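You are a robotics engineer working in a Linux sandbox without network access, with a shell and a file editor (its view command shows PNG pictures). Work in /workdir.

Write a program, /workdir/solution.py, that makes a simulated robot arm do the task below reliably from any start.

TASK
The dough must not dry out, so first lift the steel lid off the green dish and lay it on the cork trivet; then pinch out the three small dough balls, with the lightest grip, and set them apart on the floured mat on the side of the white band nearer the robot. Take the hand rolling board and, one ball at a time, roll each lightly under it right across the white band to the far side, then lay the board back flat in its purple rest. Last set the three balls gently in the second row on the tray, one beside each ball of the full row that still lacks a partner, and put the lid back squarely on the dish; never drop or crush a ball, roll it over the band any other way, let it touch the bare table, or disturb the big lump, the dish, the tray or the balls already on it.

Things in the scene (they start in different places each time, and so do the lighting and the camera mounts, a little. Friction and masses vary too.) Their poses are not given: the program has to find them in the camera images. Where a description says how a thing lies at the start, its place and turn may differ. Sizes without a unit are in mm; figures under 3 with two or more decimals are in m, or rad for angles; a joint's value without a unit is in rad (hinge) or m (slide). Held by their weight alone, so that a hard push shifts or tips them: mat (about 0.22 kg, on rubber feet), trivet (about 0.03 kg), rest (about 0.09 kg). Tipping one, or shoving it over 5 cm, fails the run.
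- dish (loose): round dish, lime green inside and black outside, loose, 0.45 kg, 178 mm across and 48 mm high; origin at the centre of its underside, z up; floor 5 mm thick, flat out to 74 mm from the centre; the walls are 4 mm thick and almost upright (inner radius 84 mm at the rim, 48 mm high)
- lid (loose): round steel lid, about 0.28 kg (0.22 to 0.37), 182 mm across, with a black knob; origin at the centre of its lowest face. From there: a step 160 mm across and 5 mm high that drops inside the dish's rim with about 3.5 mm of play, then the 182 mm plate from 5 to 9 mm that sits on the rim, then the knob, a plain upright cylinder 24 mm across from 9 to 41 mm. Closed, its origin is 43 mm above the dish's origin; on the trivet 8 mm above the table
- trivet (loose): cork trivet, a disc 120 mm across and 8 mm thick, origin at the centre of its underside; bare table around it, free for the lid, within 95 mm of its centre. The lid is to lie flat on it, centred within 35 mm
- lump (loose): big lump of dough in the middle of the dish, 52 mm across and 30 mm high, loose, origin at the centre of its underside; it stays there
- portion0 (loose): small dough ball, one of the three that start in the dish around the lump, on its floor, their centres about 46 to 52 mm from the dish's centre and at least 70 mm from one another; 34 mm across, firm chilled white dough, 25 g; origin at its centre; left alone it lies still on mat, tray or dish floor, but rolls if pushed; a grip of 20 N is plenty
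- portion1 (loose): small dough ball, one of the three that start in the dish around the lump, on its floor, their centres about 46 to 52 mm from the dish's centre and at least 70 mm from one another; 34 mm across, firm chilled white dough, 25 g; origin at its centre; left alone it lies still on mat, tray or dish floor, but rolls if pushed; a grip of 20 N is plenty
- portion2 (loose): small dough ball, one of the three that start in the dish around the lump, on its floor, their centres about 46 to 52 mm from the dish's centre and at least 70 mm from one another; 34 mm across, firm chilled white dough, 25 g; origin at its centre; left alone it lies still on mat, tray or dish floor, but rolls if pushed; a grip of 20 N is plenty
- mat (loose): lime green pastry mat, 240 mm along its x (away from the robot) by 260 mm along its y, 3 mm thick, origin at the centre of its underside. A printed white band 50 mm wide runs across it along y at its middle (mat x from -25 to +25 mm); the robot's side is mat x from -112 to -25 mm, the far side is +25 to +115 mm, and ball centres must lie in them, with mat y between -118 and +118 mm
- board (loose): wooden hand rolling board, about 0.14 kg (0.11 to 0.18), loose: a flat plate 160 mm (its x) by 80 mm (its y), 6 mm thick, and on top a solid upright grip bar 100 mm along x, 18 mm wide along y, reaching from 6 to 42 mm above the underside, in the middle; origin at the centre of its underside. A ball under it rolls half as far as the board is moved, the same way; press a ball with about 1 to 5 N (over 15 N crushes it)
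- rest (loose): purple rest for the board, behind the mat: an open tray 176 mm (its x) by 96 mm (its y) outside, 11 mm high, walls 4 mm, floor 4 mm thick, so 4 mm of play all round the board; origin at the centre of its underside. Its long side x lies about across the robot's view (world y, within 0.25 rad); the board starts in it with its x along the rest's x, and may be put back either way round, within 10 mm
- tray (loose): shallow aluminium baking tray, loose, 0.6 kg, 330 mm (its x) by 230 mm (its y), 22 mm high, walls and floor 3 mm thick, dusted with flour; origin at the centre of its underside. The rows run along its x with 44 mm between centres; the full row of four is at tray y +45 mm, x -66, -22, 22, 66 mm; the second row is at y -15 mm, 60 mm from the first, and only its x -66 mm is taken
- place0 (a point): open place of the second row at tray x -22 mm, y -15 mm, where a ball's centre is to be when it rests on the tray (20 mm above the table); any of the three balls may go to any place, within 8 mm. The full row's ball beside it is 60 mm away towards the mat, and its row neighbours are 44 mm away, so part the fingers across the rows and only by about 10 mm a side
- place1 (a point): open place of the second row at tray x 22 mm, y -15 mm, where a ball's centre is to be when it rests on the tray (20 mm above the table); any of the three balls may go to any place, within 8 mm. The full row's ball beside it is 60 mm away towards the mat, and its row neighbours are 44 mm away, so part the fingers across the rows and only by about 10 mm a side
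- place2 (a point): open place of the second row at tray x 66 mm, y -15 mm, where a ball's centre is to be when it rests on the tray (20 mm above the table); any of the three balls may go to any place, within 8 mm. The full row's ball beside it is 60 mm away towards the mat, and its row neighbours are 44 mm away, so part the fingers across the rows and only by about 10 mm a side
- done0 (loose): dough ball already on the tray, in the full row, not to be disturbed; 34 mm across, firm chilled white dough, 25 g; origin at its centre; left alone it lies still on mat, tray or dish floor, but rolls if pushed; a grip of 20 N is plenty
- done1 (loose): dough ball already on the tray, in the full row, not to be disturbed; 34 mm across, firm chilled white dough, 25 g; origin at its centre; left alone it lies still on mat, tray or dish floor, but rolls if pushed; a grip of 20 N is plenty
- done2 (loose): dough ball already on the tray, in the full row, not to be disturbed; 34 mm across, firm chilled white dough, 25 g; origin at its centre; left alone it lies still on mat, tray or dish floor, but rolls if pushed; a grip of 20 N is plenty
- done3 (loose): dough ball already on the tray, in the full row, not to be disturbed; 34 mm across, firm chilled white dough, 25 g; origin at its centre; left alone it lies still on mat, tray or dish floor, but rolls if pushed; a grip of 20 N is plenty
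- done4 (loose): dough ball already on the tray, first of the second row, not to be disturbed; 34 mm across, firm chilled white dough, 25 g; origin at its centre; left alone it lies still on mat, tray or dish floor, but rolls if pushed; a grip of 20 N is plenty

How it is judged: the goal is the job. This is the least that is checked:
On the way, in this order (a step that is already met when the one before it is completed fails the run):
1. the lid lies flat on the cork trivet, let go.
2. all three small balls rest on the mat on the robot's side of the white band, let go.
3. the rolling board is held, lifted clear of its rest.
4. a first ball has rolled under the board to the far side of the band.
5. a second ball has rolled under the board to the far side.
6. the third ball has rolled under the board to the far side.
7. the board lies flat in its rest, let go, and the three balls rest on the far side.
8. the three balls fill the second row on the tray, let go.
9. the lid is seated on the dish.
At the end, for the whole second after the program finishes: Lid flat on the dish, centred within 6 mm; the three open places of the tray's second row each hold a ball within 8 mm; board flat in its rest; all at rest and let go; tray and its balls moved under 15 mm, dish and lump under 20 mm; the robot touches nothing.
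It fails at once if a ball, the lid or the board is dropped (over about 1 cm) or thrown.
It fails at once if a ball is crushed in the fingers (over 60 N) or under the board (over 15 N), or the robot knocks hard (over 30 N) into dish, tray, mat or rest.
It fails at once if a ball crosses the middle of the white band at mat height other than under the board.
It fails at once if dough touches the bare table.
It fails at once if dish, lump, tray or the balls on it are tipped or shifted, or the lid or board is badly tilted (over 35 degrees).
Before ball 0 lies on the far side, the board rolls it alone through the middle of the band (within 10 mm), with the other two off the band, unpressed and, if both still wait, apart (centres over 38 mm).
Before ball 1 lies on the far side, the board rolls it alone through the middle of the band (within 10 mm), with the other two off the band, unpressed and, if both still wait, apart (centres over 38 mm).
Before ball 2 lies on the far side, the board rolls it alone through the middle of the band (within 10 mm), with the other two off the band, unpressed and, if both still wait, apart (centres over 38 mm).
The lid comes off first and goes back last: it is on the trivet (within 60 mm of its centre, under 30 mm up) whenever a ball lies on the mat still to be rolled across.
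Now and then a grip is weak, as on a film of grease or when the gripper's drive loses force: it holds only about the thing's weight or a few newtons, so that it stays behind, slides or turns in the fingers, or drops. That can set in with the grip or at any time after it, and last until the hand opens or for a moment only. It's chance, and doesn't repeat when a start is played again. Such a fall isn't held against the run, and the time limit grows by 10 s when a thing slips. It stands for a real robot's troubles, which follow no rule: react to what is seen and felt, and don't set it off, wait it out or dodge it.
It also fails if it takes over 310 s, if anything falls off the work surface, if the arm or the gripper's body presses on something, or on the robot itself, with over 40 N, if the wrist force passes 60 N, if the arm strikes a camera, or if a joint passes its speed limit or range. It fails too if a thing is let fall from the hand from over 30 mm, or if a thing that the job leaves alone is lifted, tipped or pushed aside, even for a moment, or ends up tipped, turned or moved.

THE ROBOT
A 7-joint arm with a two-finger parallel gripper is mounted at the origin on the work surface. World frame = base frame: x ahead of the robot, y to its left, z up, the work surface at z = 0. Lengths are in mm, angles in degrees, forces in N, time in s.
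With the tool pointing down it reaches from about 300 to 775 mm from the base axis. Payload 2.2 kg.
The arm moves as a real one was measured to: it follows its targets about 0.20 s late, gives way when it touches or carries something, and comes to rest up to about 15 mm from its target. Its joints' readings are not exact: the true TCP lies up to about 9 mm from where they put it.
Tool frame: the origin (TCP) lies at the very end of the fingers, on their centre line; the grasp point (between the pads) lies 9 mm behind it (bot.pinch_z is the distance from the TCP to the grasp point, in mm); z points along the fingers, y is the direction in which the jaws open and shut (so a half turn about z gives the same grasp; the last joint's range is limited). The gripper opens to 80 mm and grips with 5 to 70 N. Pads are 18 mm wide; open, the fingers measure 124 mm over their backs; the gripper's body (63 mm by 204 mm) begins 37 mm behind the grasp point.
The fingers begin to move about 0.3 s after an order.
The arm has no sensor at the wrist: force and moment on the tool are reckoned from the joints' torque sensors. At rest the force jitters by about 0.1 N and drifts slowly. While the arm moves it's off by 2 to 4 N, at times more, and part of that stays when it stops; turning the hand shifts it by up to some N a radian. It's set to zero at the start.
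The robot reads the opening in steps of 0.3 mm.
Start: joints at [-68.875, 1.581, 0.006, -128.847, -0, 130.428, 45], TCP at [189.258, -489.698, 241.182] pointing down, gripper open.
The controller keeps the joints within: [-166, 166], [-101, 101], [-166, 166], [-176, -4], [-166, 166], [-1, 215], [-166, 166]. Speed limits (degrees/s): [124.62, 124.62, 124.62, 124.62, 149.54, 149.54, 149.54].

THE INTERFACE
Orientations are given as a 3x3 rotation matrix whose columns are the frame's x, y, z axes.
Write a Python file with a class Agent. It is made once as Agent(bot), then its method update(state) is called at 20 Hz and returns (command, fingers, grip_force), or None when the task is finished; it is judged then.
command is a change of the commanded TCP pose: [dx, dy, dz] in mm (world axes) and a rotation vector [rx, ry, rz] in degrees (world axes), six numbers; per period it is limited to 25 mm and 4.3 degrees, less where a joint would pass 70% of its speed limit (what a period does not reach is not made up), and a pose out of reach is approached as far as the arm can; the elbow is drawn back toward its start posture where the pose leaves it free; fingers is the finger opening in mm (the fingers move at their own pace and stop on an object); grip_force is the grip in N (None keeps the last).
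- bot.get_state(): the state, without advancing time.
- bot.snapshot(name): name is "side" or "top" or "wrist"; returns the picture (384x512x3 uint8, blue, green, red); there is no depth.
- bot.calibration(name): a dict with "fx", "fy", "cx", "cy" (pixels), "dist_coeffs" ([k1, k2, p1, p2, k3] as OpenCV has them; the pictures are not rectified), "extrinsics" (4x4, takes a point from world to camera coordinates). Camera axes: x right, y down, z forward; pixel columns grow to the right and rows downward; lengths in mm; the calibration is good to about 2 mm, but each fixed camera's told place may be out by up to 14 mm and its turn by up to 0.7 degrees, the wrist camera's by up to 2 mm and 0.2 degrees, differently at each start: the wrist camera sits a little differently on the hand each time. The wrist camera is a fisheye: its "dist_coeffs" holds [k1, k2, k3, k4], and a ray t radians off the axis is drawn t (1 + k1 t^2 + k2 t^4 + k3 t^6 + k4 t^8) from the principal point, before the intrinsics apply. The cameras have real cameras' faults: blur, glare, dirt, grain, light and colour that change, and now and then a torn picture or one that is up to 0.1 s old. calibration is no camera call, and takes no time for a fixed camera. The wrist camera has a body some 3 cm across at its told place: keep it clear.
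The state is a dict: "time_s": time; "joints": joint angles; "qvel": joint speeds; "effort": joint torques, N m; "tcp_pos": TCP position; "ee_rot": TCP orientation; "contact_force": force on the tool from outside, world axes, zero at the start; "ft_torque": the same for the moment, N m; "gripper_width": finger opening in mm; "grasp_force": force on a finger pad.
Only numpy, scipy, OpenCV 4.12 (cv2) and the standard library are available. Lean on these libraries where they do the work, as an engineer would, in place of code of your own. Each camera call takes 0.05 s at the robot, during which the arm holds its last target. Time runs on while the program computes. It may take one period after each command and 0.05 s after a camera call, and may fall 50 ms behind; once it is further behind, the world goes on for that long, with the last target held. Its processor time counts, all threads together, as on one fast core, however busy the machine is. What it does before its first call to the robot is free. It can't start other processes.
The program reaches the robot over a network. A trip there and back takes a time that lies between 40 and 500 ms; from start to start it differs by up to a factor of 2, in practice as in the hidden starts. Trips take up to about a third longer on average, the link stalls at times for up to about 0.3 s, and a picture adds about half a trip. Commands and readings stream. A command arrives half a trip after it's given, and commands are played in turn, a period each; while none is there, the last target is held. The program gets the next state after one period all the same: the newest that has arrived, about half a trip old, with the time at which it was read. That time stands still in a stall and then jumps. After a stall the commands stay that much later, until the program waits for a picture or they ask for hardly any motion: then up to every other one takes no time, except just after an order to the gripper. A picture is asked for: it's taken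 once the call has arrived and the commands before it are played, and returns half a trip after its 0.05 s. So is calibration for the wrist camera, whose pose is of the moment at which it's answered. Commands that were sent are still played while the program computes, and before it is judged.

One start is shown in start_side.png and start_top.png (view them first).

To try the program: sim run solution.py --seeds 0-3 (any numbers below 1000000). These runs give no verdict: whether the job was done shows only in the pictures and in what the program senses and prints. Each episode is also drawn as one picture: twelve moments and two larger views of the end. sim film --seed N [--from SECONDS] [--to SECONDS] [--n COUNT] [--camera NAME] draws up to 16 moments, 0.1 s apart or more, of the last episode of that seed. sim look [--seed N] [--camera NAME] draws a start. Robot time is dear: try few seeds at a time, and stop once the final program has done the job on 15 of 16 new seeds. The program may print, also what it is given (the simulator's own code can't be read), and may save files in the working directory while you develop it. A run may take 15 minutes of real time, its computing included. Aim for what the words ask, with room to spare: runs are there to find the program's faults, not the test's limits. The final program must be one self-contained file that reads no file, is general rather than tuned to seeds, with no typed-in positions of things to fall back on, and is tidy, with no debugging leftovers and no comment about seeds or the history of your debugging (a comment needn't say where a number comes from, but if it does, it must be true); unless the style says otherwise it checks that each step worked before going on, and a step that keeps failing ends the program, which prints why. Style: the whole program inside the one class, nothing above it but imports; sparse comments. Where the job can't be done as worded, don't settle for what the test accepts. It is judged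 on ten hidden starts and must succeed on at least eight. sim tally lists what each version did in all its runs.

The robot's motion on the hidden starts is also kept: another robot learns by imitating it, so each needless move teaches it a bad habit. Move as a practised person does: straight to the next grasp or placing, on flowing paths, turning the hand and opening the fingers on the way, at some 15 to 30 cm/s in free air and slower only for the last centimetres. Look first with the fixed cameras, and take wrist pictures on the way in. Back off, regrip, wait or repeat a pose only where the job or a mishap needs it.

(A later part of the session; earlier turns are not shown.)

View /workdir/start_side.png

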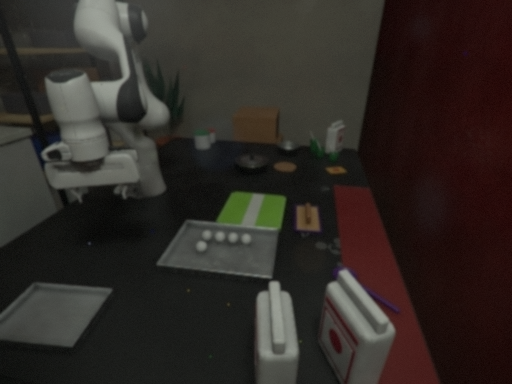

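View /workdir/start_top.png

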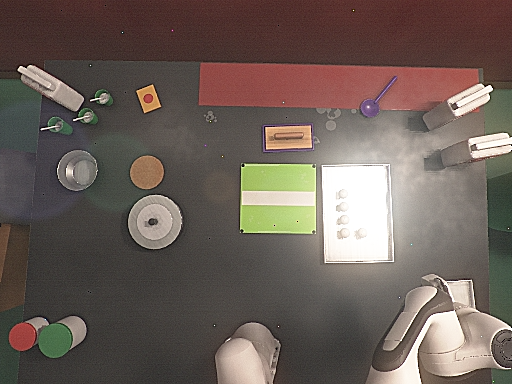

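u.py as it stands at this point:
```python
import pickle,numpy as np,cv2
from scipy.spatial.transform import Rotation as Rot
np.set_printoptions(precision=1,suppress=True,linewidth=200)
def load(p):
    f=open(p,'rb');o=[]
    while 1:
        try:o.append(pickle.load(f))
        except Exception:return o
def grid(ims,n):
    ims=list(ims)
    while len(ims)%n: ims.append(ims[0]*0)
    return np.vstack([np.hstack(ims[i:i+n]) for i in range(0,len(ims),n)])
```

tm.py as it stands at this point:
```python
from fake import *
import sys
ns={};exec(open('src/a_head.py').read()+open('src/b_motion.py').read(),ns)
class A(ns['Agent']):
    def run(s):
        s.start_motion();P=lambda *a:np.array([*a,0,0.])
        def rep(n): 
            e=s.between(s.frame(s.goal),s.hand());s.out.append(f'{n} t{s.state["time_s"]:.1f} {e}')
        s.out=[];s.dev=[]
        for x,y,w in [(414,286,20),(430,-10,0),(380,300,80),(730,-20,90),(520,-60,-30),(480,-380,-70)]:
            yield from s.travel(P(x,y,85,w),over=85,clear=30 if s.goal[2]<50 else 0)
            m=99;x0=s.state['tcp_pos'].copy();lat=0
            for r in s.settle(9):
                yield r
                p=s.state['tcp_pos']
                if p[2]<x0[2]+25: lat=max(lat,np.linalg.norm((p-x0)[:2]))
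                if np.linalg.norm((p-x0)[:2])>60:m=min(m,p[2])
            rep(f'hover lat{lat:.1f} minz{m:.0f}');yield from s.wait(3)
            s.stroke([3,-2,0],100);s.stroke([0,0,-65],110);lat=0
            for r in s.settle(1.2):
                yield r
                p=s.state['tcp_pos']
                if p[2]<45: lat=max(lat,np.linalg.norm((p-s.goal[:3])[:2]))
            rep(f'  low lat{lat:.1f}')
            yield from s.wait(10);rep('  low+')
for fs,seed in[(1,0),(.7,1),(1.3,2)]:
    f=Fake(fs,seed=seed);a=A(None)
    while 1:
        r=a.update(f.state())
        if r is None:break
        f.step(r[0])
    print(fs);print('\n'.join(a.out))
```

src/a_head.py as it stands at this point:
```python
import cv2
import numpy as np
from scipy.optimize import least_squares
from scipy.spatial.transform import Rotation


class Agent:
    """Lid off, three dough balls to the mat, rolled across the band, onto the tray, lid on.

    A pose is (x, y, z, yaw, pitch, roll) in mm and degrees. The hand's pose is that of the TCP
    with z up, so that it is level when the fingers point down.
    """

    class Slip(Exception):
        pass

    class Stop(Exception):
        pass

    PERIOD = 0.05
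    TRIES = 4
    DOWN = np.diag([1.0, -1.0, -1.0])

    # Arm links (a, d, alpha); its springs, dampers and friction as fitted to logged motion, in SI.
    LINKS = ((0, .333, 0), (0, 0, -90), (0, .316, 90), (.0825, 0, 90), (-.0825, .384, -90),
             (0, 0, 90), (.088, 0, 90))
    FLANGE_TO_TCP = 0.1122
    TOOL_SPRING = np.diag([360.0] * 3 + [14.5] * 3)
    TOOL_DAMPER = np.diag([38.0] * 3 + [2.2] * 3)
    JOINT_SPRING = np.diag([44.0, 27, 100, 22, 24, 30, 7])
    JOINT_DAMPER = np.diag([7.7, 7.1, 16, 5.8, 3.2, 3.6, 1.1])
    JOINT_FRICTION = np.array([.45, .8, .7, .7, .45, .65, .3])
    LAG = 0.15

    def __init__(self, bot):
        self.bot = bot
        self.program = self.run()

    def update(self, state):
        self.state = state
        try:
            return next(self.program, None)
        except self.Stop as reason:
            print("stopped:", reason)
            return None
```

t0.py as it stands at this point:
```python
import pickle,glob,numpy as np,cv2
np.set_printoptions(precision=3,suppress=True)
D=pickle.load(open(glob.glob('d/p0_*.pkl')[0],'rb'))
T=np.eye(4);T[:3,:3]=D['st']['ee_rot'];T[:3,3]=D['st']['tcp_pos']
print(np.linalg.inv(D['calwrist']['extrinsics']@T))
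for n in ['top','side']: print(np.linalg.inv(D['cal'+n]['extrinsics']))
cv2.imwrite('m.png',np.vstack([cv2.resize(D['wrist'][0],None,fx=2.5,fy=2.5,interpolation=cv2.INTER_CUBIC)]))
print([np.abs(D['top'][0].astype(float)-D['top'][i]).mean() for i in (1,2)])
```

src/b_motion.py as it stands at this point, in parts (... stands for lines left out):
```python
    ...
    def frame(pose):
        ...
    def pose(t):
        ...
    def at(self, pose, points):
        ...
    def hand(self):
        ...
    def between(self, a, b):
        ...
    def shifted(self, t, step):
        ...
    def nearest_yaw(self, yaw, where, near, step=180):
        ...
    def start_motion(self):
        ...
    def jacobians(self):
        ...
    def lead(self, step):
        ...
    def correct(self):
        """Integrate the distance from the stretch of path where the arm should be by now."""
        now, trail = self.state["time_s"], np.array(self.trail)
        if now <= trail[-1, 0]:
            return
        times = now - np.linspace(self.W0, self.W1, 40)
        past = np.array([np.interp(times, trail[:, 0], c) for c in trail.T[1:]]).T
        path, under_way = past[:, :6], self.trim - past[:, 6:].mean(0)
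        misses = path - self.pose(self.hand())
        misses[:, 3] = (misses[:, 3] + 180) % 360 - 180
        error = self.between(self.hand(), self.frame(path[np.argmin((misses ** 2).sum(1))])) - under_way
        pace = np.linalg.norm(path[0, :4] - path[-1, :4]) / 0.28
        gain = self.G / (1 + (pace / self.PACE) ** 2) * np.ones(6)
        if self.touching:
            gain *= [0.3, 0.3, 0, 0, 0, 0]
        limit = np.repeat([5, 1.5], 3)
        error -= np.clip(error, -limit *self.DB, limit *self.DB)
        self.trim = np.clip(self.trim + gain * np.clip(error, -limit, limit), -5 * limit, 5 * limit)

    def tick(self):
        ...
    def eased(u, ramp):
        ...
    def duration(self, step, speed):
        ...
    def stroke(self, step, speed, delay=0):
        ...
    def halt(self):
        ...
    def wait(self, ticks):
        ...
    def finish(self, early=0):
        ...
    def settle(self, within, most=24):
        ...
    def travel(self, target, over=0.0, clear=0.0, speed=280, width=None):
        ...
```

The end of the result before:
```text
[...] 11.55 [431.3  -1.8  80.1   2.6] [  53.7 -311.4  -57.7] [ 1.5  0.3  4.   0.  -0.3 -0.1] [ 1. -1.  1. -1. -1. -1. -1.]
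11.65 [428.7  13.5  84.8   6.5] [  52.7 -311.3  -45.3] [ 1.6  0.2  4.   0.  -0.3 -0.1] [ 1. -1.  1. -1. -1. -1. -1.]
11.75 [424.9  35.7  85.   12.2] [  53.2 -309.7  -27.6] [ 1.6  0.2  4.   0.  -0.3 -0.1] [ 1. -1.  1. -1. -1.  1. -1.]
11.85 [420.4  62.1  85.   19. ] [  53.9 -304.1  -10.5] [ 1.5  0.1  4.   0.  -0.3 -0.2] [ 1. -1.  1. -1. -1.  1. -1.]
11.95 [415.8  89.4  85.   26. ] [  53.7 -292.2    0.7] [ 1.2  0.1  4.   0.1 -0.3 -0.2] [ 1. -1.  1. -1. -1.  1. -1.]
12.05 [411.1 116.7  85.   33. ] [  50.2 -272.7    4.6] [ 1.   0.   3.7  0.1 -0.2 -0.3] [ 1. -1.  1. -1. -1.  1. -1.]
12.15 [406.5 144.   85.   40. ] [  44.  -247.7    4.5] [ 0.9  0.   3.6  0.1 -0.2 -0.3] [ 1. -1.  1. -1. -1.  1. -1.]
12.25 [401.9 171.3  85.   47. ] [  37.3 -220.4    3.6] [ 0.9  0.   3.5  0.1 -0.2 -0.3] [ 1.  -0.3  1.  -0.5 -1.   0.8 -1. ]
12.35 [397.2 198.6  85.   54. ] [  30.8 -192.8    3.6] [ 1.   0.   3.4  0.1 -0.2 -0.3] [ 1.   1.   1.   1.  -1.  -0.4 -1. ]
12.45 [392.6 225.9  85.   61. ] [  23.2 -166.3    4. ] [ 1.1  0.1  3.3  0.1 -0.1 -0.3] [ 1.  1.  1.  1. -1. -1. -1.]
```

```bash
cd /workdir; sed -i 's/self.W0, self.W1/0.25, 0.5/; s/gain = self.G \/ (1 + (pace \/ self.PACE) \*\* 2) \* np.ones(6)/gain = np.full(6, 0.15 \/ (1 + (pace \/ 90) ** 2))/; s/limit \*self.DB/0.06 * limit/g; s/self.DAHL/0.003/; s/self.FS\*//; s/\/ 0.28/\/ 0.25/' src/b_motion.py; sed -i 's/LAG = 0.15/LAG = 0.13/' src/a_head.py
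cat >> src/b_motion.py <<'E'
    def hover(self, target, **how):
        """Arc to the target and take a wrist picture on arriving."""
        yield from self.travel(target, **how)
        yield from self.settle(12)
        return self.look()

    def descend(self, target):
        """Line up early, come down briskly, and take the last centimetre slowly."""
        step = target - self.goal
        lining = self.stroke(step * [1, 1, 0, 1, 1, 1], 120)
        tail = np.array([0, 0, max(step[2], -12)])
        ticks = self.stroke(step[:3] * [0, 0, 1] - tail, 130, max(0, lining - 7))
        self.stroke(tail, 28, max(0, ticks - 7))

    def touch_down(self, target, felt, reach=7):
        """Lower the held thing until its support takes it; returns whether that was felt."""
        self.descend(target - [0, 0, 1, 0, 0, 0])
        free, idle = [], 0
        while idle < 4 or self.goal[2] > target[2] - reach:
            yield from self.tick()
            above = self.state["tcp_pos"][2] - target[2]
            if above > 6 or len(free) < 3:
                free.append(self.forces[-1])
            push = np.mean(self.forces[-2:]) - np.median(free[-8:])
            self.touching = above < 4
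            if push > felt + (2.5 if above > 4 else 0):
                self.halt()
                self.goal[2] = self.state["tcp_pos"][2]
                self.free_force = np.median(free[-8:])
                return True
            idle = 0 if self.strokes else idle + 1
            if idle >= 4:
                self.goal[2] -= 0.5
        self.free_force = np.median(free[-8:])
        return False

    # ---- fingers

    def grasp(self, target, size, force):
        self.descend(target)
        yield from self.finish()
        for _ in range(20):
            if np.linalg.norm(self.state["tcp_pos"][:2] - target[:2]) < 2.2:
                break
            yield from self.tick()
        opening, widths = self.state["gripper_width"], []
        self.width, self.grip = 0.0, force
        for _ in range(40):
            yield from self.tick()
            widths.append(self.state["gripper_width"])
            self.touching = widths[-1] < size + 4
            if widths[-1] < size - 4:
                raise self.Slip
            if widths[-1] < opening - 3 and self.state["grasp_force"] > 0.5 and np.ptp(widths[-3:]) < 0.6:
                break
        self.touching = False
        if widths[-1] > size + 4:
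            raise self.Slip
        self.held_width = widths[-1]

    def release(self, width):
        self.held_width, self.load, self.width = None, 0.0, width
        for _ in range(30):
            yield from self.tick()
            if self.state["gripper_width"] > width - 4:
                break
        self.touching = False

E
cat > src/c_vision.py <<'E'
    # ---- pictures

    def camera(self, name):
        c = self.bot.calibration(name)
        return {"fisheye": name == "wrist", "extrinsics": np.array(c["extrinsics"]),
                "distortion": np.array(c["dist_coeffs"], float),
                "matrix": np.array([[c["fx"], 0, c["cx"]], [0, c["fy"], c["cy"]], [0, 0, 1]])}

    def fixed_view(self, name):
        image = np.median([self.bot.snapshot(name) for _ in range(3)], axis=0).astype(np.float32)
        self.state = self.bot.get_state()
        return dict(self.camera(name), image=cv2.GaussianBlur(image, (0, 0), 0.8))

    def look(self):
        picture = self.bot.snapshot("wrist")
        self.state = self.bot.get_state()
        return self.wrist_view(picture)

    def wrist_view(self, picture):
        """The picture with its camera pose, and with the gripper blanked out as NaN."""
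        hand, half = self.hand(), self.state["gripper_width"] / 2
        view = dict(self.wrist, hand=hand, extrinsics=self.wrist["extrinsics"] @ np.linalg.inv(hand))
        image = picture.astype(np.float32)
        # The sensor draws the brightest glare black.
        glare = cv2.blur(cv2.inRange(picture, (250, 250, 250), (255, 255, 255)), (31, 31)) > 70
        burnt = cv2.dilate(cv2.inRange(picture, (0, 0, 0), (12, 12, 12)), np.ones((5, 5))) > 0
        image[glare & burnt] = 255
        view["image"] = cv2.GaussianBlur(image, (0, 0), 0.7)
        body = [(x, y, z) for x, z in ((21, 46), (32, 90)) for y in np.linspace(-108, 108, 13)]
        edge = self.project(view, self.at(self.pose(hand), body[:13]))
        below = np.vstack([edge, [edge[-1, 0], 384], [edge[0, 0], 384]])
        cv2.fillPoly(view["image"], [below.astype(np.int32)], (np.nan,) * 3)
        for side in (-1, 1):
            self.blank(view, self.pose(hand), [(x, side * (half + y), z) for x in (-11, 11)
                                               for y, z in ((-1, -1), (11, -1), (-1, 46), (27, 46))])
        return view

    def blank(self, view, pose, points):
        hull = cv2.convexHull(self.project(view, self.at(pose, points)).round().astype(np.int32))
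        cv2.fillConvexPoly(view["image"], hull, (np.nan,) * 3)

    @staticmethod
    def project(view, points):
        local = points @ view["extrinsics"][:3, :3].T + view["extrinsics"][:3, 3]
        local[:, 2] = np.maximum(local[:, 2], 1)
        lens = cv2.fisheye if view["fisheye"] else cv2
        pixels = lens.projectPoints(local[None], np.zeros(3), np.zeros(3), view["matrix"], view["distortion"])
        return pixels[0].reshape(-1, 2)

    @staticmethod
    def plan(view, corner, cell, shape):
        """The picture redrawn on a level grid that starts at corner; columns run along x."""
        grid = np.array([[cell, 0, corner[0]], [0, cell, corner[1]], [0, 0, corner[2]], [0, 0, 1]])
        lens = cv2.fisheye if view["fisheye"] else cv2
        maps = lens.initUndistortRectifyMap(view["matrix"], view["distortion"],
                                            np.linalg.inv(view["extrinsics"][:3] @ grid), np.eye(3),
                                            shape, cv2.CV_32FC1)
        return cv2.remap(view["image"], *maps, cv2.INTER_LINEAR, borderValue=(np.nan,) * 3)

    @staticmethod
    def edge_field(image, soft):
        """Edge direction as a doubled angle, so that bright-on-dark equals dark-on-bright."""
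        gx, gy = (np.atleast_3d(cv2.Sobel(image, cv2.CV_32F, *d)) / 8 for d in ((1, 0), (0, 1)))
        xx, yy, xy = (gx * gx).mean(2), (gy * gy).mean(2), (gx * gy).mean(2)
        return np.nan_to_num(np.dstack([xx - yy, 2 * xy]) / (xx + yy + soft ** 2)[..., None])

    @staticmethod
    def tint(kind, image):
        b, g, r = np.moveaxis(image, -1, 0)
        if kind == "mat":
            return np.clip((g - b - np.maximum(r - g, 0)) / 60, 0, 1)
        if kind in ("trivet", "rest", "board"):
            return np.clip(np.minimum(r - g + 10, g - b) / 50, 0, 0.5)
        if kind == "ball":
            return np.minimum(np.minimum(b, r) / (g + 1), 1) * np.minimum(g / 120, 1)
        return np.minimum(np.minimum(b, g), r) / 400

    def find(self, view, kind, around, span, yaws=(0,), avoid=()):
        """Best match of a thing's outline and colour within span of a pose; returns pose, score."""
        size, height, cell = self.SHAPES[kind]
        half = int(np.hypot.reduce(size) / cell / 2) + 5
        reach = (np.broadcast_to(span, 2) / cell).astype(int)
        corner = np.r_[around[:2] - (reach + half) * cell, around[2] + height]
        image = self.plan(view, corner, cell, tuple(2 * (reach + half) + 1))
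        edges, colour = self.edge_field(image, 5), self.tint(kind, image)
        colour = np.nan_to_num(colour, nan=np.nanmedian(colour) if np.isfinite(colour).any() else 0)
        x, y = np.meshgrid(*[np.arange(-half, half + 1) * cell] * 2)
        xs, ys = np.meshgrid(*[around[i] + np.arange(-reach[i], reach[i] + 1) * cell for i in (0, 1)])
        barred = sum(np.hypot(xs - p[0], ys - p[1]) < radius for p, radius in avoid)
        best = around, -np.inf
        for yaw in yaws:
            c, s = np.cos(np.radians(yaw)), np.sin(np.radians(yaw))
            if len(size) == 1:
                outside = np.hypot(x, y) - size[0] / 2
            else:
                outside = np.maximum(abs(c * x + s * y) - size[0] / 2, abs(c * y - s * x) - size[1] / 2)
            inside, wider = (np.clip(grow - outside / cell / 1.5, 0, 1).astype(np.float32) for grow in (0.5, 3))
            outline, ring = self.edge_field(inside * 255, 30), wider - inside
            score = (cv2.matchTemplate(edges, outline / np.linalg.norm(outline, axis=2).sum(), cv2.TM_CCORR)
                     + cv2.matchTemplate(colour, inside / inside.sum() - ring / ring.sum(), cv2.TM_CCORR)
                     - 9 * barred)
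            i = score.argmax()
            if score.flat[i] > best[1]:
                best = np.array([xs.flat[i], ys.flat[i], around[2], yaw, 0, 0]), score.flat[i]
        return best

    @staticmethod
    def round_edge(radius, low, high, eye, count):
        """Short segments along the silhouette of an upright cylinder, seen from eye."""
        angle = np.linspace(0, 2 * np.pi, count, endpoint=False)[:, None] + [-0.01, 0.01]
        x, y = radius * np.cos(angle), radius * np.sin(angle)
        facing = x[:, :1] * eye[0] + y[:, :1] * eye[1] > radius ** 2
        return np.dstack([x, y, np.where(facing, low, high) + 0 * x])

    @staticmethod
    def square_edge(length, width, height, count):
        along = np.linspace(-0.88, 0.88, count)[:, None] + [-0.01, 0.01]
        one = np.ones_like(along)
        sides = ((along, -one), (one, along), (-along, one), (-one, -along))
        return np.vstack([np.dstack([x * length / 2, y * width / 2, one * height]) for x, y in sides])

    def outline(self, kind, eye):
        if kind == "lid":
            return np.vstack([self.round_edge(91, 5, 9, eye, 60), self.round_edge(12, 9, 41, eye, 24)])
        if kind == "dish":
            return self.round_edge(84.5, 48, 48, eye, 72)
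        if kind == "trivet":
            return self.round_edge(60, 0, 8, eye, 40)
        if kind == "mat":
            band = self.square_edge(50, 260, 3, 16)
            return np.vstack([self.square_edge(240, 260, 3, 16), band[16:32], band[48:]])
        if kind == "ball":
            far = np.linalg.norm(eye)
            ring = self.round_edge(17 * np.sqrt(1 - (17 / far) ** 2), 17 ** 2 / far, 17 ** 2 / far, eye, 36)
            return ring @ Rotation.align_vectors([eye], [[0, 0, 1]])[0].as_matrix().T
        size, height, _ = self.SHAPES[kind]
        return self.square_edge(*size, height, 20)

    def fit(self, view, kind, guess, doubt, searches=(6, 3, 2)):
        """Refine a pose, known to within doubt, by matching the thing's outline to edges.

        Returns the pose and the share of the outline in view that lies on an edge.
        """
        pose, doubt = np.array(guess, float), np.array(doubt, float)
        free = np.flatnonzero(doubt)
        for search in searches:
            eye = np.linalg.inv(view["extrinsics"] @ self.frame(pose))[:3, 3]
            segments = self.outline(kind, eye)
            start, end = (self.project(view, self.at(pose, segments[:, i])) for i in (0, 1))
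            normal = (end - start)[:, ::-1] * [-1, 1]
            normal /= np.linalg.norm(normal, axis=1, keepdims=True) + 1e-9
            offsets = np.arange(-search - 1, search + 1.1, 0.5)
            probes = (start[:, None] + offsets[:, None] * normal[:, None]).astype(np.float32)
            profile = cv2.remap(view["image"], probes, None, cv2.INTER_LINEAR, borderValue=(np.nan,) * 3)
            seen = np.isfinite(profile).all((1, 2))
            if seen.sum() < 10:
                return pose, 0.0
            profile, normal, start, points = profile[seen], normal[seen], start[seen], segments[seen, 0]
            slope = self.edge_strength(kind, profile)
            peak = 1 + (slope * np.exp(-0.5 * (offsets[1:-1] / search) ** 2))[:, 1:-1].argmax(1)
            before, top, after = (slope[np.arange(len(peak)), peak + i] for i in (-1, 0, 1))
            bend = np.maximum(2 * top - before - after, 1e-3)
            found = offsets[peak + 1] + np.clip((after - before) / bend / 4, -0.5, 0.5)
            weight = np.clip(top / 12, 0, 1)
            moved = [self.project(view, self.at(pose + 0.1 * doubt * np.eye(6)[i], points)) for i in free]
            shift = np.array([((m - start) * normal).sum(1) * 10 for m in moved]).T
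            rows = np.vstack([shift * weight[:, None], 0.5 * np.eye(len(free))])
            wanted = np.r_[found * weight, 0.5 * (guess - pose)[free] / doubt[free]]
            step = least_squares(lambda x: rows @ x - wanted, np.zeros(len(free)), lambda x: rows.copy(),
                                 loss="cauchy", f_scale=search / 4, max_nfev=12).x
            pose[free] += step * doubt[free]
        return pose, np.mean((abs(shift @ step - found) < 1) & (top > 5))

    def edge_strength(self, kind, profile):
        if kind == "ball":
            white = 200 * self.tint(kind, profile)
            return np.maximum(white[:, :-2] - white[:, 2:], 0)
        return np.linalg.norm(profile[:, 2:] - profile[:, :-2], axis=2) / np.sqrt(3)

    def locate(self, view, kind, guess, span, turn=0, avoid=()):
        """Find a thing near its guessed pose and measure it; None if it is not there."""
        rough, score = self.find(view, kind, guess, span, guess[3] + np.arange(-turn, turn + 1, 3), avoid)
        doubt = [6, 6, 0.7 if kind == "ball" else 5, 3 * (len(self.SHAPES[kind][0]) > 1), 0, 0]
        pose, share = self.fit(view, kind, rough, doubt)
        self.note(view, kind, guess, rough, score, pose, share)
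        return pose if share > 0.4 else None

    def note(self, *a):
        pass

E
python3 - <<'E'
s=open('src/a_head.py').read()
s=s.replace('''
    # Arm links''','''
    # Outline size, its height above the origin, and the grid cell to search with.
    SHAPES = {"mat": ((240, 260), 3, 4), "tray": ((330, 230), 22, 4), "rest": ((176, 96), 11, 3),
              "board": ((160, 80), 6, 2.5), "trivet": ((120,), 8, 4), "lid": ((182,), 9, 3),
              "dish": ((169,), 48, 2.5), "ball": ((34,), 0, 1.5)}
    LANES = (-72, 0, 72)
    NEAR, FAR = -48, 56
    PLACES = ((-22, -15, 20), (22, -15, 20), (66, -15, 20))
    DONE = ((-66, 45, 20), (-22, 45, 20), (22, 45, 20), (66, 45, 20), (-66, -15, 20))
    # Height of the TCP above the origin of the thing it grips.
    LID_HOLD, BOARD_HOLD, BALL_HOLD = 17, 14, -8

    # Arm links''')
open('src/a_head.py','w').write(s)
E
cat > src/d_task.py <<'E'
    # ---- the job

    def run(self):
        self.start_motion()
        self.survey()
        P = lambda *a: np.array([*a, 0, 0.])
        up = lambda p, dz, yaw: P(p[0], p[1], p[2] + dz, yaw)
        # lid
        yaw = np.degrees(np.arctan2(self.lid[1], self.lid[0])) - 20
        view = yield from self.hover(up(self.lid, 72, yaw), width=56)
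        lid = self.locate(view, "lid", self.lid, 35)
        shift = np.r_[(lid - self.lid)[:3], 0, 0, 0]
        self.mat, self.rest, self.tray, self.trivet = (p + shift for p in (self.mat, self.rest, self.tray, self.trivet))
        t = self.locate(view, "trivet", self.trivet, 25)
        self.trivet[:2] = t[:2]
        self.dish = lid - [0, 0, 43, 0, 0, 0]
        yield from self.grasp(up(lid, self.LID_HOLD, yaw), 24, 40)
        self.load = 2.8
        away = (self.trivet - self.dish)[:2]
        spot = self.trivet + [0, 0, 8, 0, 0, 0]
        spot[:2] += away / np.linalg.norm(away) * np.clip(198 - np.linalg.norm(away), 0, 15)
        view = yield from self.hover(up(spot, self.LID_HOLD + 55, yaw), clear=28)
        self.locate(view, "lid", self.pose(view["hand"]) - [0, 0, self.LID_HOLD, 0, 0, 0], 9)
        r = yield from self.touch_down(up(spot, self.LID_HOLD, yaw), 2.5)
        print("touch", r, self.goal[2] - spot[2] - self.LID_HOLD)
        yield from self.release(50)
        self.lid = spot
        view = yield from self.hover(up(self.dish, 95, yaw), clear=32, width=52)
        self.locate(view, "lid", self.lid, 20)
        self.dish = self.locate(view, "dish", self.dish, 12)
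        balls = []
        for _ in range(3):
            balls.append(self.locate(view, "ball", self.dish + [0, 0, 22, 0, 0, 0], 60,
                                     avoid=[(self.dish, 36)] + [(b, 40) for b in balls]))
        placed = []
        for lane in self.LANES:
            yaws = [self.nearest_yaw(np.degrees(np.arctan2(*(b - self.dish)[1::-1])), b, self.goal[3]) for b in balls]
            i = np.argmin(abs(np.array(yaws) - self.goal[3]))
            ball, w = balls.pop(i), yaws[i]
            view = yield from self.hover(up(ball, 55, w), clear=30 if placed else 0, width=52)
            self.locate(view, "dish", self.dish, 12)
            ball = self.locate(view, "ball", ball, 12)
            yield from self.grasp(up(ball, self.BALL_HOLD, w), 34, 5)
            target = self.at(self.mat, [self.NEAR, lane, 20])
            w = self.nearest_yaw(self.mat[3], target, w)
            view = yield from self.hover(up(target, 45, w), clear=52, over=self.dish[2] + 82)
            self.mat = self.locate(view, "mat", self.mat, 25, 3)
            self.locate(view, "tray", self.tray, 25, 3)
            self.locate(view, "ball", self.pose(view["hand"] @ self.frame([0, 0, 8, 0, 0, 0])), 6)
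            for b in placed:
                self.locate(view, "ball", b, 20)
            target = P(*self.at(self.mat, [self.NEAR, lane, 20]), 0)
            r = yield from self.touch_down(up(target, self.BALL_HOLD, w), 1.5)
            print("touch", r, self.goal[2] - target[2] - self.BALL_HOLD)
            yield from self.release(52)
            placed.append(target)
        # board
        w = self.nearest_yaw(self.rest[3], self.rest, self.goal[3])
        view = yield from self.hover(up(self.rest, 80, w), clear=32, width=48)
        self.rest = self.locate(view, "rest", self.rest, 25, 6)
        self.rest[3] = self.nearest_yaw(self.rest[3], self.rest, w)
        board = self.locate(view, "board", self.rest + [0, 0, 4, 0, 0, 0], 8)
        placed = [self.locate(view, "ball", b, 20) for b in placed]
        yield from self.grasp(up(board, self.BOARD_HOLD, board[3]), 18, 60)
        self.load = 1.4
        for i, b in enumerate(placed):
            x, y, _ = (np.linalg.inv(self.frame(self.mat)) @ self.frame(b))[:3, 3]
            way = self.FAR - x
            start = self.at(self.mat, [x - way / 2, y, 37 + self.BOARD_HOLD])
            view = yield from self.hover(up(start, 22, self.mat[3]), clear=32 if i == 0 else 14, speed=240)
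            self.locate(view, "board", self.pose(view["hand"] @ self.frame([0, 0, -self.BOARD_HOLD, 0, 0, 0])), 8)
            if i:
                self.locate(view, "ball", placed[i - 1], 25)
            r = yield from self.touch_down(up(start, 0, self.mat[3]), 2)
            print("touch", r, self.goal[2] - start[2])
            yield from self.roll(self.at(self.mat, [x + 1.5 * way, y, 37 + self.BOARD_HOLD]) - start)
            placed[i] = P(*self.at(self.mat, [self.FAR, y, 20]), 0)
        view = yield from self.hover(up(board, self.BOARD_HOLD + 45, board[3]), clear=14, speed=240)
        self.locate(view, "board", self.pose(view["hand"] @ self.frame([0, 0, -self.BOARD_HOLD, 0, 0, 0])), 8)
        placed = [self.locate(view, "ball", b, 25) for b in placed]
        r = yield from self.touch_down(up(board, self.BOARD_HOLD, board[3]), 2.5)
        print("touch", r, self.goal[2] - board[2] - self.BOARD_HOLD)
        yield from self.release(46)
        for b, place in zip(placed, self.PLACES[::-1]):
            w = self.nearest_yaw(self.tray[3], self.tray, 0)
            view = yield from self.hover(up(b, 45, w), clear=36, width=52)
            b = self.locate(view, "ball", b, 20)
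            self.locate(view, "tray", self.tray, 25, 3)
            yield from self.grasp(up(b, self.BALL_HOLD, w), 34, 5)
            view = yield from self.hover(up(self.at(self.tray, place), 45, w), clear=36)
            self.tray = self.locate(view, "tray", self.tray, 25, 3)
            target = self.at(self.tray, place)
            r = yield from self.touch_down(up(target, self.BALL_HOLD, w), 1.5)
            print("touch", r, self.goal[2] - target[2] - self.BALL_HOLD)
            yield from self.release(48)
        view = yield from self.hover(up(self.lid, 72, yaw), clear=36, width=56)
        self.lid = self.locate(view, "lid", self.lid, 20)
        yield from self.grasp(up(self.lid, self.LID_HOLD, yaw), 24, 40)
        self.load = 2.8
        view = yield from self.hover(up(lid, self.LID_HOLD + 22, yaw), clear=50)
        self.locate(view, "lid", self.pose(view["hand"]) - [0, 0, self.LID_HOLD, 0, 0, 0], 9)
        r = yield from self.touch_down(up(lid, self.LID_HOLD, yaw), 2.5)
        print("touch", r, self.goal[2] - lid[2] - self.LID_HOLD)
        yield from self.release(56)
        view = yield from self.hover(up(lid, 72, yaw))
        self.locate(view, "lid", lid, 12)

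    def roll(self, step):
        self.touching = True
        weight, press = self.load, 3.0
        self.stroke(step, 100, 4)
        idle = 0
        while idle < 6:
            felt = np.mean(self.forces[-3:]) - self.free_force
            press = np.clip(press + 0.1 * (3 - felt), -3, 9)
            self.load = weight - press
            yield from self.tick()
            idle += not self.strokes
        self.load, self.touching = weight, False

    def survey(self):
        self.wrist = self.camera("wrist")
        self.wrist["extrinsics"] = self.wrist["extrinsics"] @ self.hand()
        top = self.fixed_view("top")
        table, span = np.array([520.0, 0, 0, 0, 0, 0]), (240, 560)
        self.mat = self.find(top, "mat", table, span, range(-12, 13, 3))[0]
        self.mat = self.fit(top, "mat", self.mat, [5, 5, 0, 3, 0, 0], (2, 2))[0]
        behind = np.r_[self.at(self.mat, [240, 0, 0]), 0, 0, 0]
        self.rest = self.find(top, "rest", behind, (70, 160), range(72, 109, 3))[0]
        self.trivet = self.find(top, "trivet", table, span, avoid=[(self.mat, 170), (self.rest, 100)])[0]
        self.tray = self.find(top, "tray", table, span, range(-90, 90, 6))[0]
        self.tray = self.fit(top, "tray", self.tray, [5, 5, 0, 4, 0, 0], (4, 2))[0]
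        self.lid = self.find(top, "lid", table + [0, 0, 43, 0, 0, 0], span)[0]
        print(self.mat, self.rest, self.trivet, self.tray, self.lid)
E
cat > src/z_dev.py <<'E'


import pickle, time, traceback
np.set_printoptions(precision=1, suppress=True, linewidth=200)
Base = Agent
class Spy:
    def __init__(s, bot, f): s.b, s.f = bot, f
    def snapshot(s, n):
        im = s.b.snapshot(n); pickle.dump(('p', n, im, s.b.get_state()), s.f); return im
    def calibration(s, n):
        c = s.b.calibration(n); pickle.dump(('c', n, c, s.b.get_state()), s.f); return c
    def get_state(s): return s.b.get_state()
class Agent(Base):
    def __init__(s, bot):
        name = 'd/r%d.pkl' % (int(time.time() * 1000) % 10 ** 8); print('LOG', name)
        s.f = open(name, 'wb'); s.tag = ''
        super().__init__(Spy(bot, s.f))
    def update(s, st):
        try: r = super().update(st)
        except Exception: print(traceback.format_exc()[-700:]); r = None
        if r is not None:
            r = s.inject(r)
            g = s.program; tag = []
            while g is not None: tag.append(g.gi_code.co_name); g = g.gi_yieldfrom
            pickle.dump(('s', st, s.ref.copy(), tag[1:-1], r, s.trim.copy(), s.load), s.f)
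        s.f.flush()
        return r
    def inject(s, r): return r
    def note(s, view, *a):
        pickle.dump(('n', s.state['time_s'], {k: v for k, v in view.items() if k != 'image'}, *[np.copy(x) if isinstance(x, np.ndarray) else x for x in a]), s.f)
E
cat > build.sh <<'E'
cat src/a_head.py src/b_motion.py src/c_vision.py src/d_task.py > core.py
cat core.py src/z_dev.py > dev.py
E
sh build.sh
cat > show.py <<'E'
from u import *
import sys,core
A=core.Agent(None)
def views(path):
    L=load(path);out=[]
    for r in L:
        if r[0]=='p': cur=dict(name=r[1],pic=r[2],st=r[3],notes=[]);out.append(cur)
        if r[0]=='n': cur['notes'].append(r[1:])
    return L,out
def draw(im,view,kind,pose,col,k):
    eye=np.linalg.inv(view['extrinsics']@A.frame(pose))[:3,3]
    for p in A.project(view,A.at(pose,A.outline(kind,eye)[:,0])): cv2.circle(im,tuple(np.clip((p+.5)*k-.5,-9,9999).round().astype(int)),1 if k>1.5 else 0,col,-1)
if __name__=='__main__':
    L,V=views(sys.argv[1]);ims=[];k=float(sys.argv[2]) if len(sys.argv)>2 else 1.2
    sel=eval(sys.argv[3]) if len(sys.argv)>3 else None
    for i,v in enumerate([v for v in V if v['name']=='wrist']):
        if sel and i not in sel: continue
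        im=cv2.resize(v['pic'],None,fx=k,fy=k,interpolation=cv2.INTER_CUBIC)
        for t,view,kind,guess,rough,score,pose,share in v['notes']:
            print(i,f'{t:.1f} {kind:6s}',pose,'d',(pose-guess)[:4],f'{score:.2f} {share:.2f}')
            draw(im,view,kind,pose,(0,0,255) if share>.4 else (255,0,0),k)
        im=im[int(20*k):int(280*k),int(86*k):int(426*k)].copy()
        ims.append(cv2.putText(im,f"{i} {v['st']['time_s']:.1f}",(3,15),0,.5,(255,0,255),2))
    cv2.imwrite('m.png',grid(ims,max(1,int(2050/ims[0].shape[1]))))
E
cat > toff.py <<'E'
from u import *
import core,glob,time
D=pickle.load(open(glob.glob('d/p0_*.pkl')[0],'rb'))
class B:
    def calibration(s,n):return D['cal'+n]
    def snapshot(s,n):return D[n][0]
    def get_state(s):return D['st']
a=core.Agent(B());a.state=D['st'];t=time.process_time();a.survey();print(time.process_time()-t)
ims=[]
for r in load('d/p1.pkl'):
    if r[0]=='p':
        a.state=r[4];t=time.process_time();v=a.wrist_view(r[2]);t1=time.process_time()
        k={'l':'lid','b':'rest','m':'mat','t':'tray'}[r[1][0]]
        if r[1]=='touch':k='mat'
        a.note=lambda v,*x:print(r[1],*x)
        a.locate(v,k,getattr(a,k),30,0 if k=='lid' else 3);print(t1-t,time.process_time()-t1)
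        ims.append(np.nan_to_num(v['image'],nan=0)*.6+r[2]*.4)
cv2.imwrite('m.png',grid(ims,4))
E
OMP_NUM_THREADS=1 python3 toff.py
```

View /workdir/m.png

```text
[480.1  -9.8   0.    0.8   0.    0. ] [717.1 -21.4   0.   78.    0.    0. ] [600. 384.   0.   0.   0.   0.] [ 477.4 -357.7    0.   -75.4    0.     0. ] [415. 285.  43.   0.   0.   0.]
0.49158080600000004
lid170 lid [415. 285.  43.   0.   0.   0.] [409. 279.  43.   0.   0.   0.] 0.74124044 [410.8 279.2  45.5   0.    0.    0. ] 0.7341772151898734
0.004565967999999976 0.01037481100000004
lid120 lid [415. 285.  43.   0.   0.   0.] [409. 279.  43.   0.   0.   0.] 0.40987426 [410.4 279.8  45.2   0.    0.    0. ] 0.5373134328358209
0.004367316999999926 0.00979713900000001
b140 rest [717.1 -21.4   0.   78.    0.    0. ] [714.1 -27.4   0.   81.    0.    0. ] 1.0288076 [716.  -34.4 -14.4  80.2   0.    0. ] 0.9875
0.0035978029999998995 0.015562450000000005
b85 rest [717.1 -21.4   0.   78.    0.    0. ] [717.1 -27.4   0.   81.    0.    0. ] 1.0022461 [715.9 -32.8  -9.5  80.2   0.    0. ] 0.9594594594594594
0.0034968620000002115 0.014625629999999834
m110 mat [480.1  -9.8   0.    0.8   0.    0. ] [480.1 -21.8   0.    3.8   0.    0. ] 0.67915773 [478.5 -15.8   5.6   2.3   0.    0. ] 0.6363636363636364
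0.0035534530000000952 0.01745328199999996
m55 mat [480.1  -9.8   0.    0.8   0.    0. ] [484.1 -13.8   0.    3.8   0.    0. ] 0.9717854 [478.2 -12.4   5.1   2.3   0.    0. ] 0.9130434782608695
0.0030286819999998382 0.018826321000000146
m55b mat [480.1  -9.8   0.    0.8   0.    0. ] [476.1 -29.8   0.    3.8   0.    0. ] 0.32772863 [477.  -22.9   2.7   2.1   0.    0. ] 0.7777777777777778
0.0035774559999999234 0.018661653999999972
m35 mat [480.1  -9.8   0.    0.8   0.    0. ] [484.1 -21.8   0.    3.8   0.    0. ] 0.81462073 [477.9 -14.8   5.    2.4   0.    0. ] 0.8611111111111112
0.0035477770000000852 0.018307606999999892
touch mat [480.1  -9.8   0.    0.8   0.    0. ] [484.1 -21.8   0.    3.8   0.    0. ] 0.7417209 [478.  -14.2   4.8   2.4   0.    0. ] 0.8857142857142857
0.003121619999999936 0.01840562999999995
t110 tray [ 477.4 -357.7    0.   -75.4    0.     0. ] [ 485.4 -373.7    0.   -75.4    0.     0. ] 0.6212823 [ 475.9 -370.5   10.8  -74.     0.     0. ] 1.0
0.003643507000000046 0.019786295999999925
t70 tray [ 477.4 -357.7    0.   -75.4    0.     0. ] [ 485.4 -377.7    0.   -72.4    0.     0. ] 0.5287489 [ 488.3 -376.8   -1.1  -73.4    0.     0. ] 0.7692307692307693
0.0036616900000001618 0.02058830899999986
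[ WARN:0@1.380] global loadsave.cpp:1063 imwrite_ Unsupported depth image for selected encoder is fallbacked to CV_8U.
```

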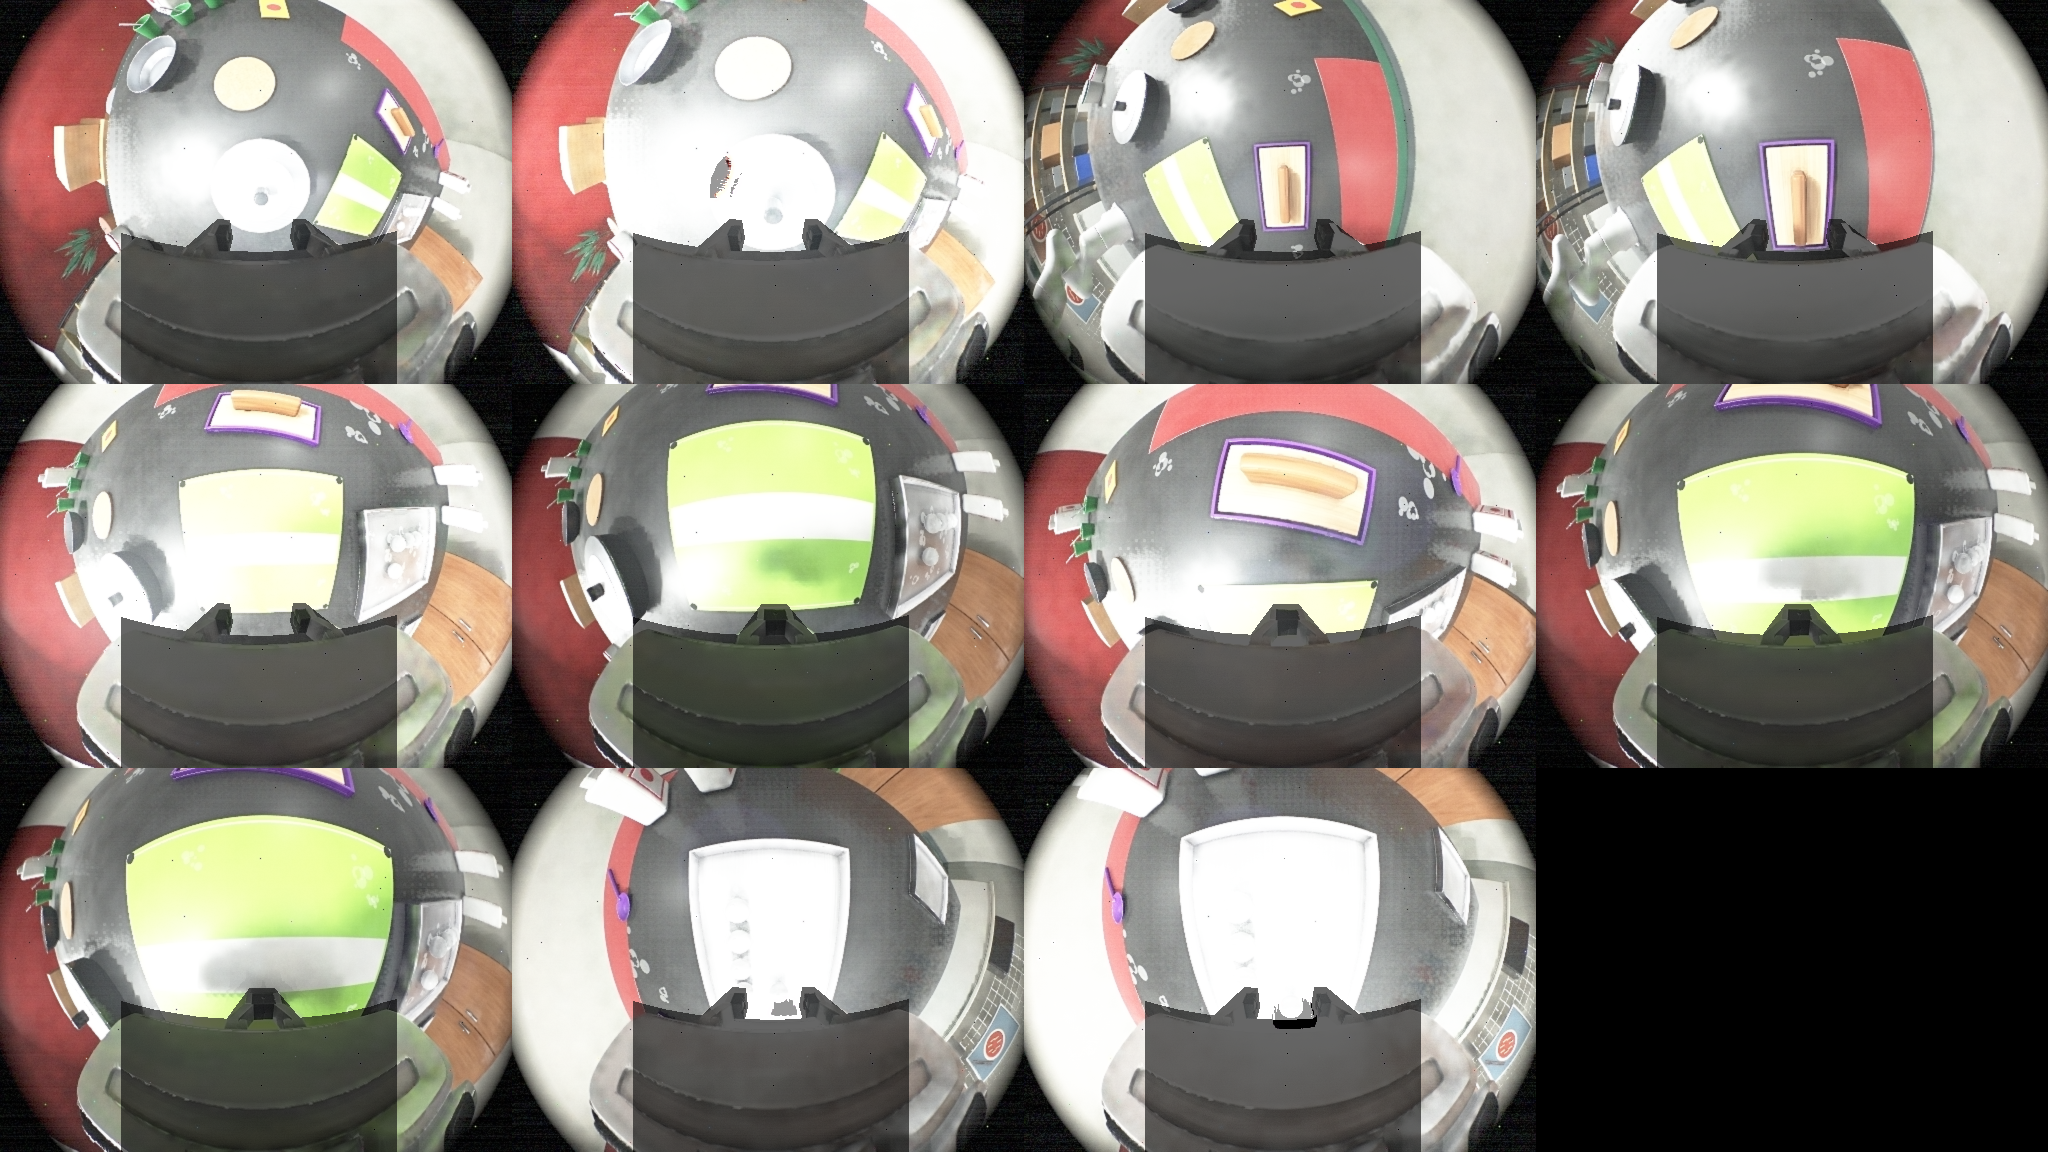

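```bash
cd /workdir; python3 - <<'E'
s=open('src/c_vision.py').read()
s=s.replace('''        if kind == "ball":
            white = 200 * self.tint(kind, profile)
            return np.maximum(white[:, :-2] - white[:, 2:], 0)
        return np.linalg.norm(profile[:, 2:] - profile[:, :-2], axis=2) / np.sqrt(3)
''','''        if kind == "ball":
            inner = 200 * self.tint(kind, profile)
        elif kind == "rest":
            inner = profile @ [0.7, -1, 0.3]
        else:
            return np.linalg.norm(profile[:, 2:] - profile[:, :-2], axis=2) / np.sqrt(3)
        return np.maximum(inner[:, :-2] - inner[:, 2:], 0)
''').replace('searches=(6, 3, 2)','searches=(8, 5, 3, 2)').replace('''        doubt = [6, 6, 0.7 if kind == "ball" else 5, 3 * (len(self.SHAPES[kind][0]) > 1), 0, 0]
        pose, share = self.fit(view, kind, rough, doubt)''','''        tilt = 0.6 * (kind in ("mat", "tray"))
        doubt = [6, 6, 0.3 if kind == "ball" else 5, 3 * (len(self.SHAPES[kind][0]) > 1), tilt, tilt]
        pose, share = self.fit(view, kind, rough, doubt, (3, 2, 2) if kind == "ball" else (8, 5, 3, 2))''')
s=s.replace("    def edge_strength","    def edge_strength").replace('normal = (end - start)[:, ::-1] * [-1, 1]','normal = (end - start)[:, ::-1] * [-1, 1]')
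open('src/c_vision.py','w').write(s)
E
sh build.sh; OMP_NUM_THREADS=1 python3 toff.py 2>&1 | grep '\['
```

```text
[ WARN:0@1.191] global loadsave.cpp:1063 imwrite_ Unsupported depth image for selected encoder is fallbacked to CV_8U.
[480.1  -9.8   0.    0.8   0.    0. ] [717.1 -21.4   0.   78.    0.    0. ] [600. 384.   0.   0.   0.   0.] [ 477.4 -357.7    0.   -75.4    0.     0. ] [415. 285.  43.   0.   0.   0.]
lid170 lid [415. 285.  43.   0.   0.   0.] [409. 279.  43.   0.   0.   0.] 0.74124044 [410.8 279.2  45.5   0.    0.    0. ] 0.7341772151898734
lid120 lid [415. 285.  43.   0.   0.   0.] [409. 279.  43.   0.   0.   0.] 0.40987426 [410.4 279.8  45.2   0.    0.    0. ] 0.5373134328358209
b140 rest [717.1 -21.4   0.   78.    0.    0. ] [714.1 -27.4   0.   81.    0.    0. ] 1.0288076 [712.4 -25.5  11.9  80.2   0.    0. ] 1.0
b85 rest [717.1 -21.4   0.   78.    0.    0. ] [717.1 -27.4   0.   81.    0.    0. ] 1.0022461 [712.2 -24.7   8.   80.2   0.    0. ] 1.0
m110 mat [480.1  -9.8   0.    0.8   0.    0. ] [480.1 -21.8   0.    3.8   0.    0. ] 0.67915773 [478.2 -15.4   5.5   2.3  -0.5  -0.3] 0.6477272727272727
m55 mat [480.1  -9.8   0.    0.8   0.    0. ] [484.1 -13.8   0.    3.8   0.    0. ] 0.9717854 [477.9 -12.3   5.    2.3  -0.5  -0.1] 0.9130434782608695
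m55b mat [480.1  -9.8   0.    0.8   0.    0. ] [476.1 -29.8   0.    3.8   0.    0. ] 0.32772863 [477.  -22.9   2.6   2.1  -0.1   0.1] 0.7777777777777778
m35 mat [480.1  -9.8   0.    0.8   0.    0. ] [484.1 -21.8   0.    3.8   0.    0. ] 0.81462073 [477.6 -14.5   4.5   2.4  -0.6  -0.1] 0.8611111111111112
touch mat [480.1  -9.8   0.    0.8   0.    0. ] [484.1 -21.8   0.    3.8   0.    0. ] 0.7417209 [477.5 -13.5   4.1   2.4  -0.7  -0.2] 0.8857142857142857
t110 tray [ 477.4 -357.7    0.   -75.4    0.     0. ] [ 485.4 -373.7    0.   -75.4    0.     0. ] 0.6212823 [ 475.7 -369.8   10.2  -73.9   -0.8   -0.1] 1.0
t70 tray [ 477.4 -357.7    0.   -75.4    0.     0. ] [ 485.4 -377.7    0.   -72.4    0.     0. ] 0.5287489 [ 475.8 -369.     9.4  -73.8   -0.9   -0.1] 1.0
```

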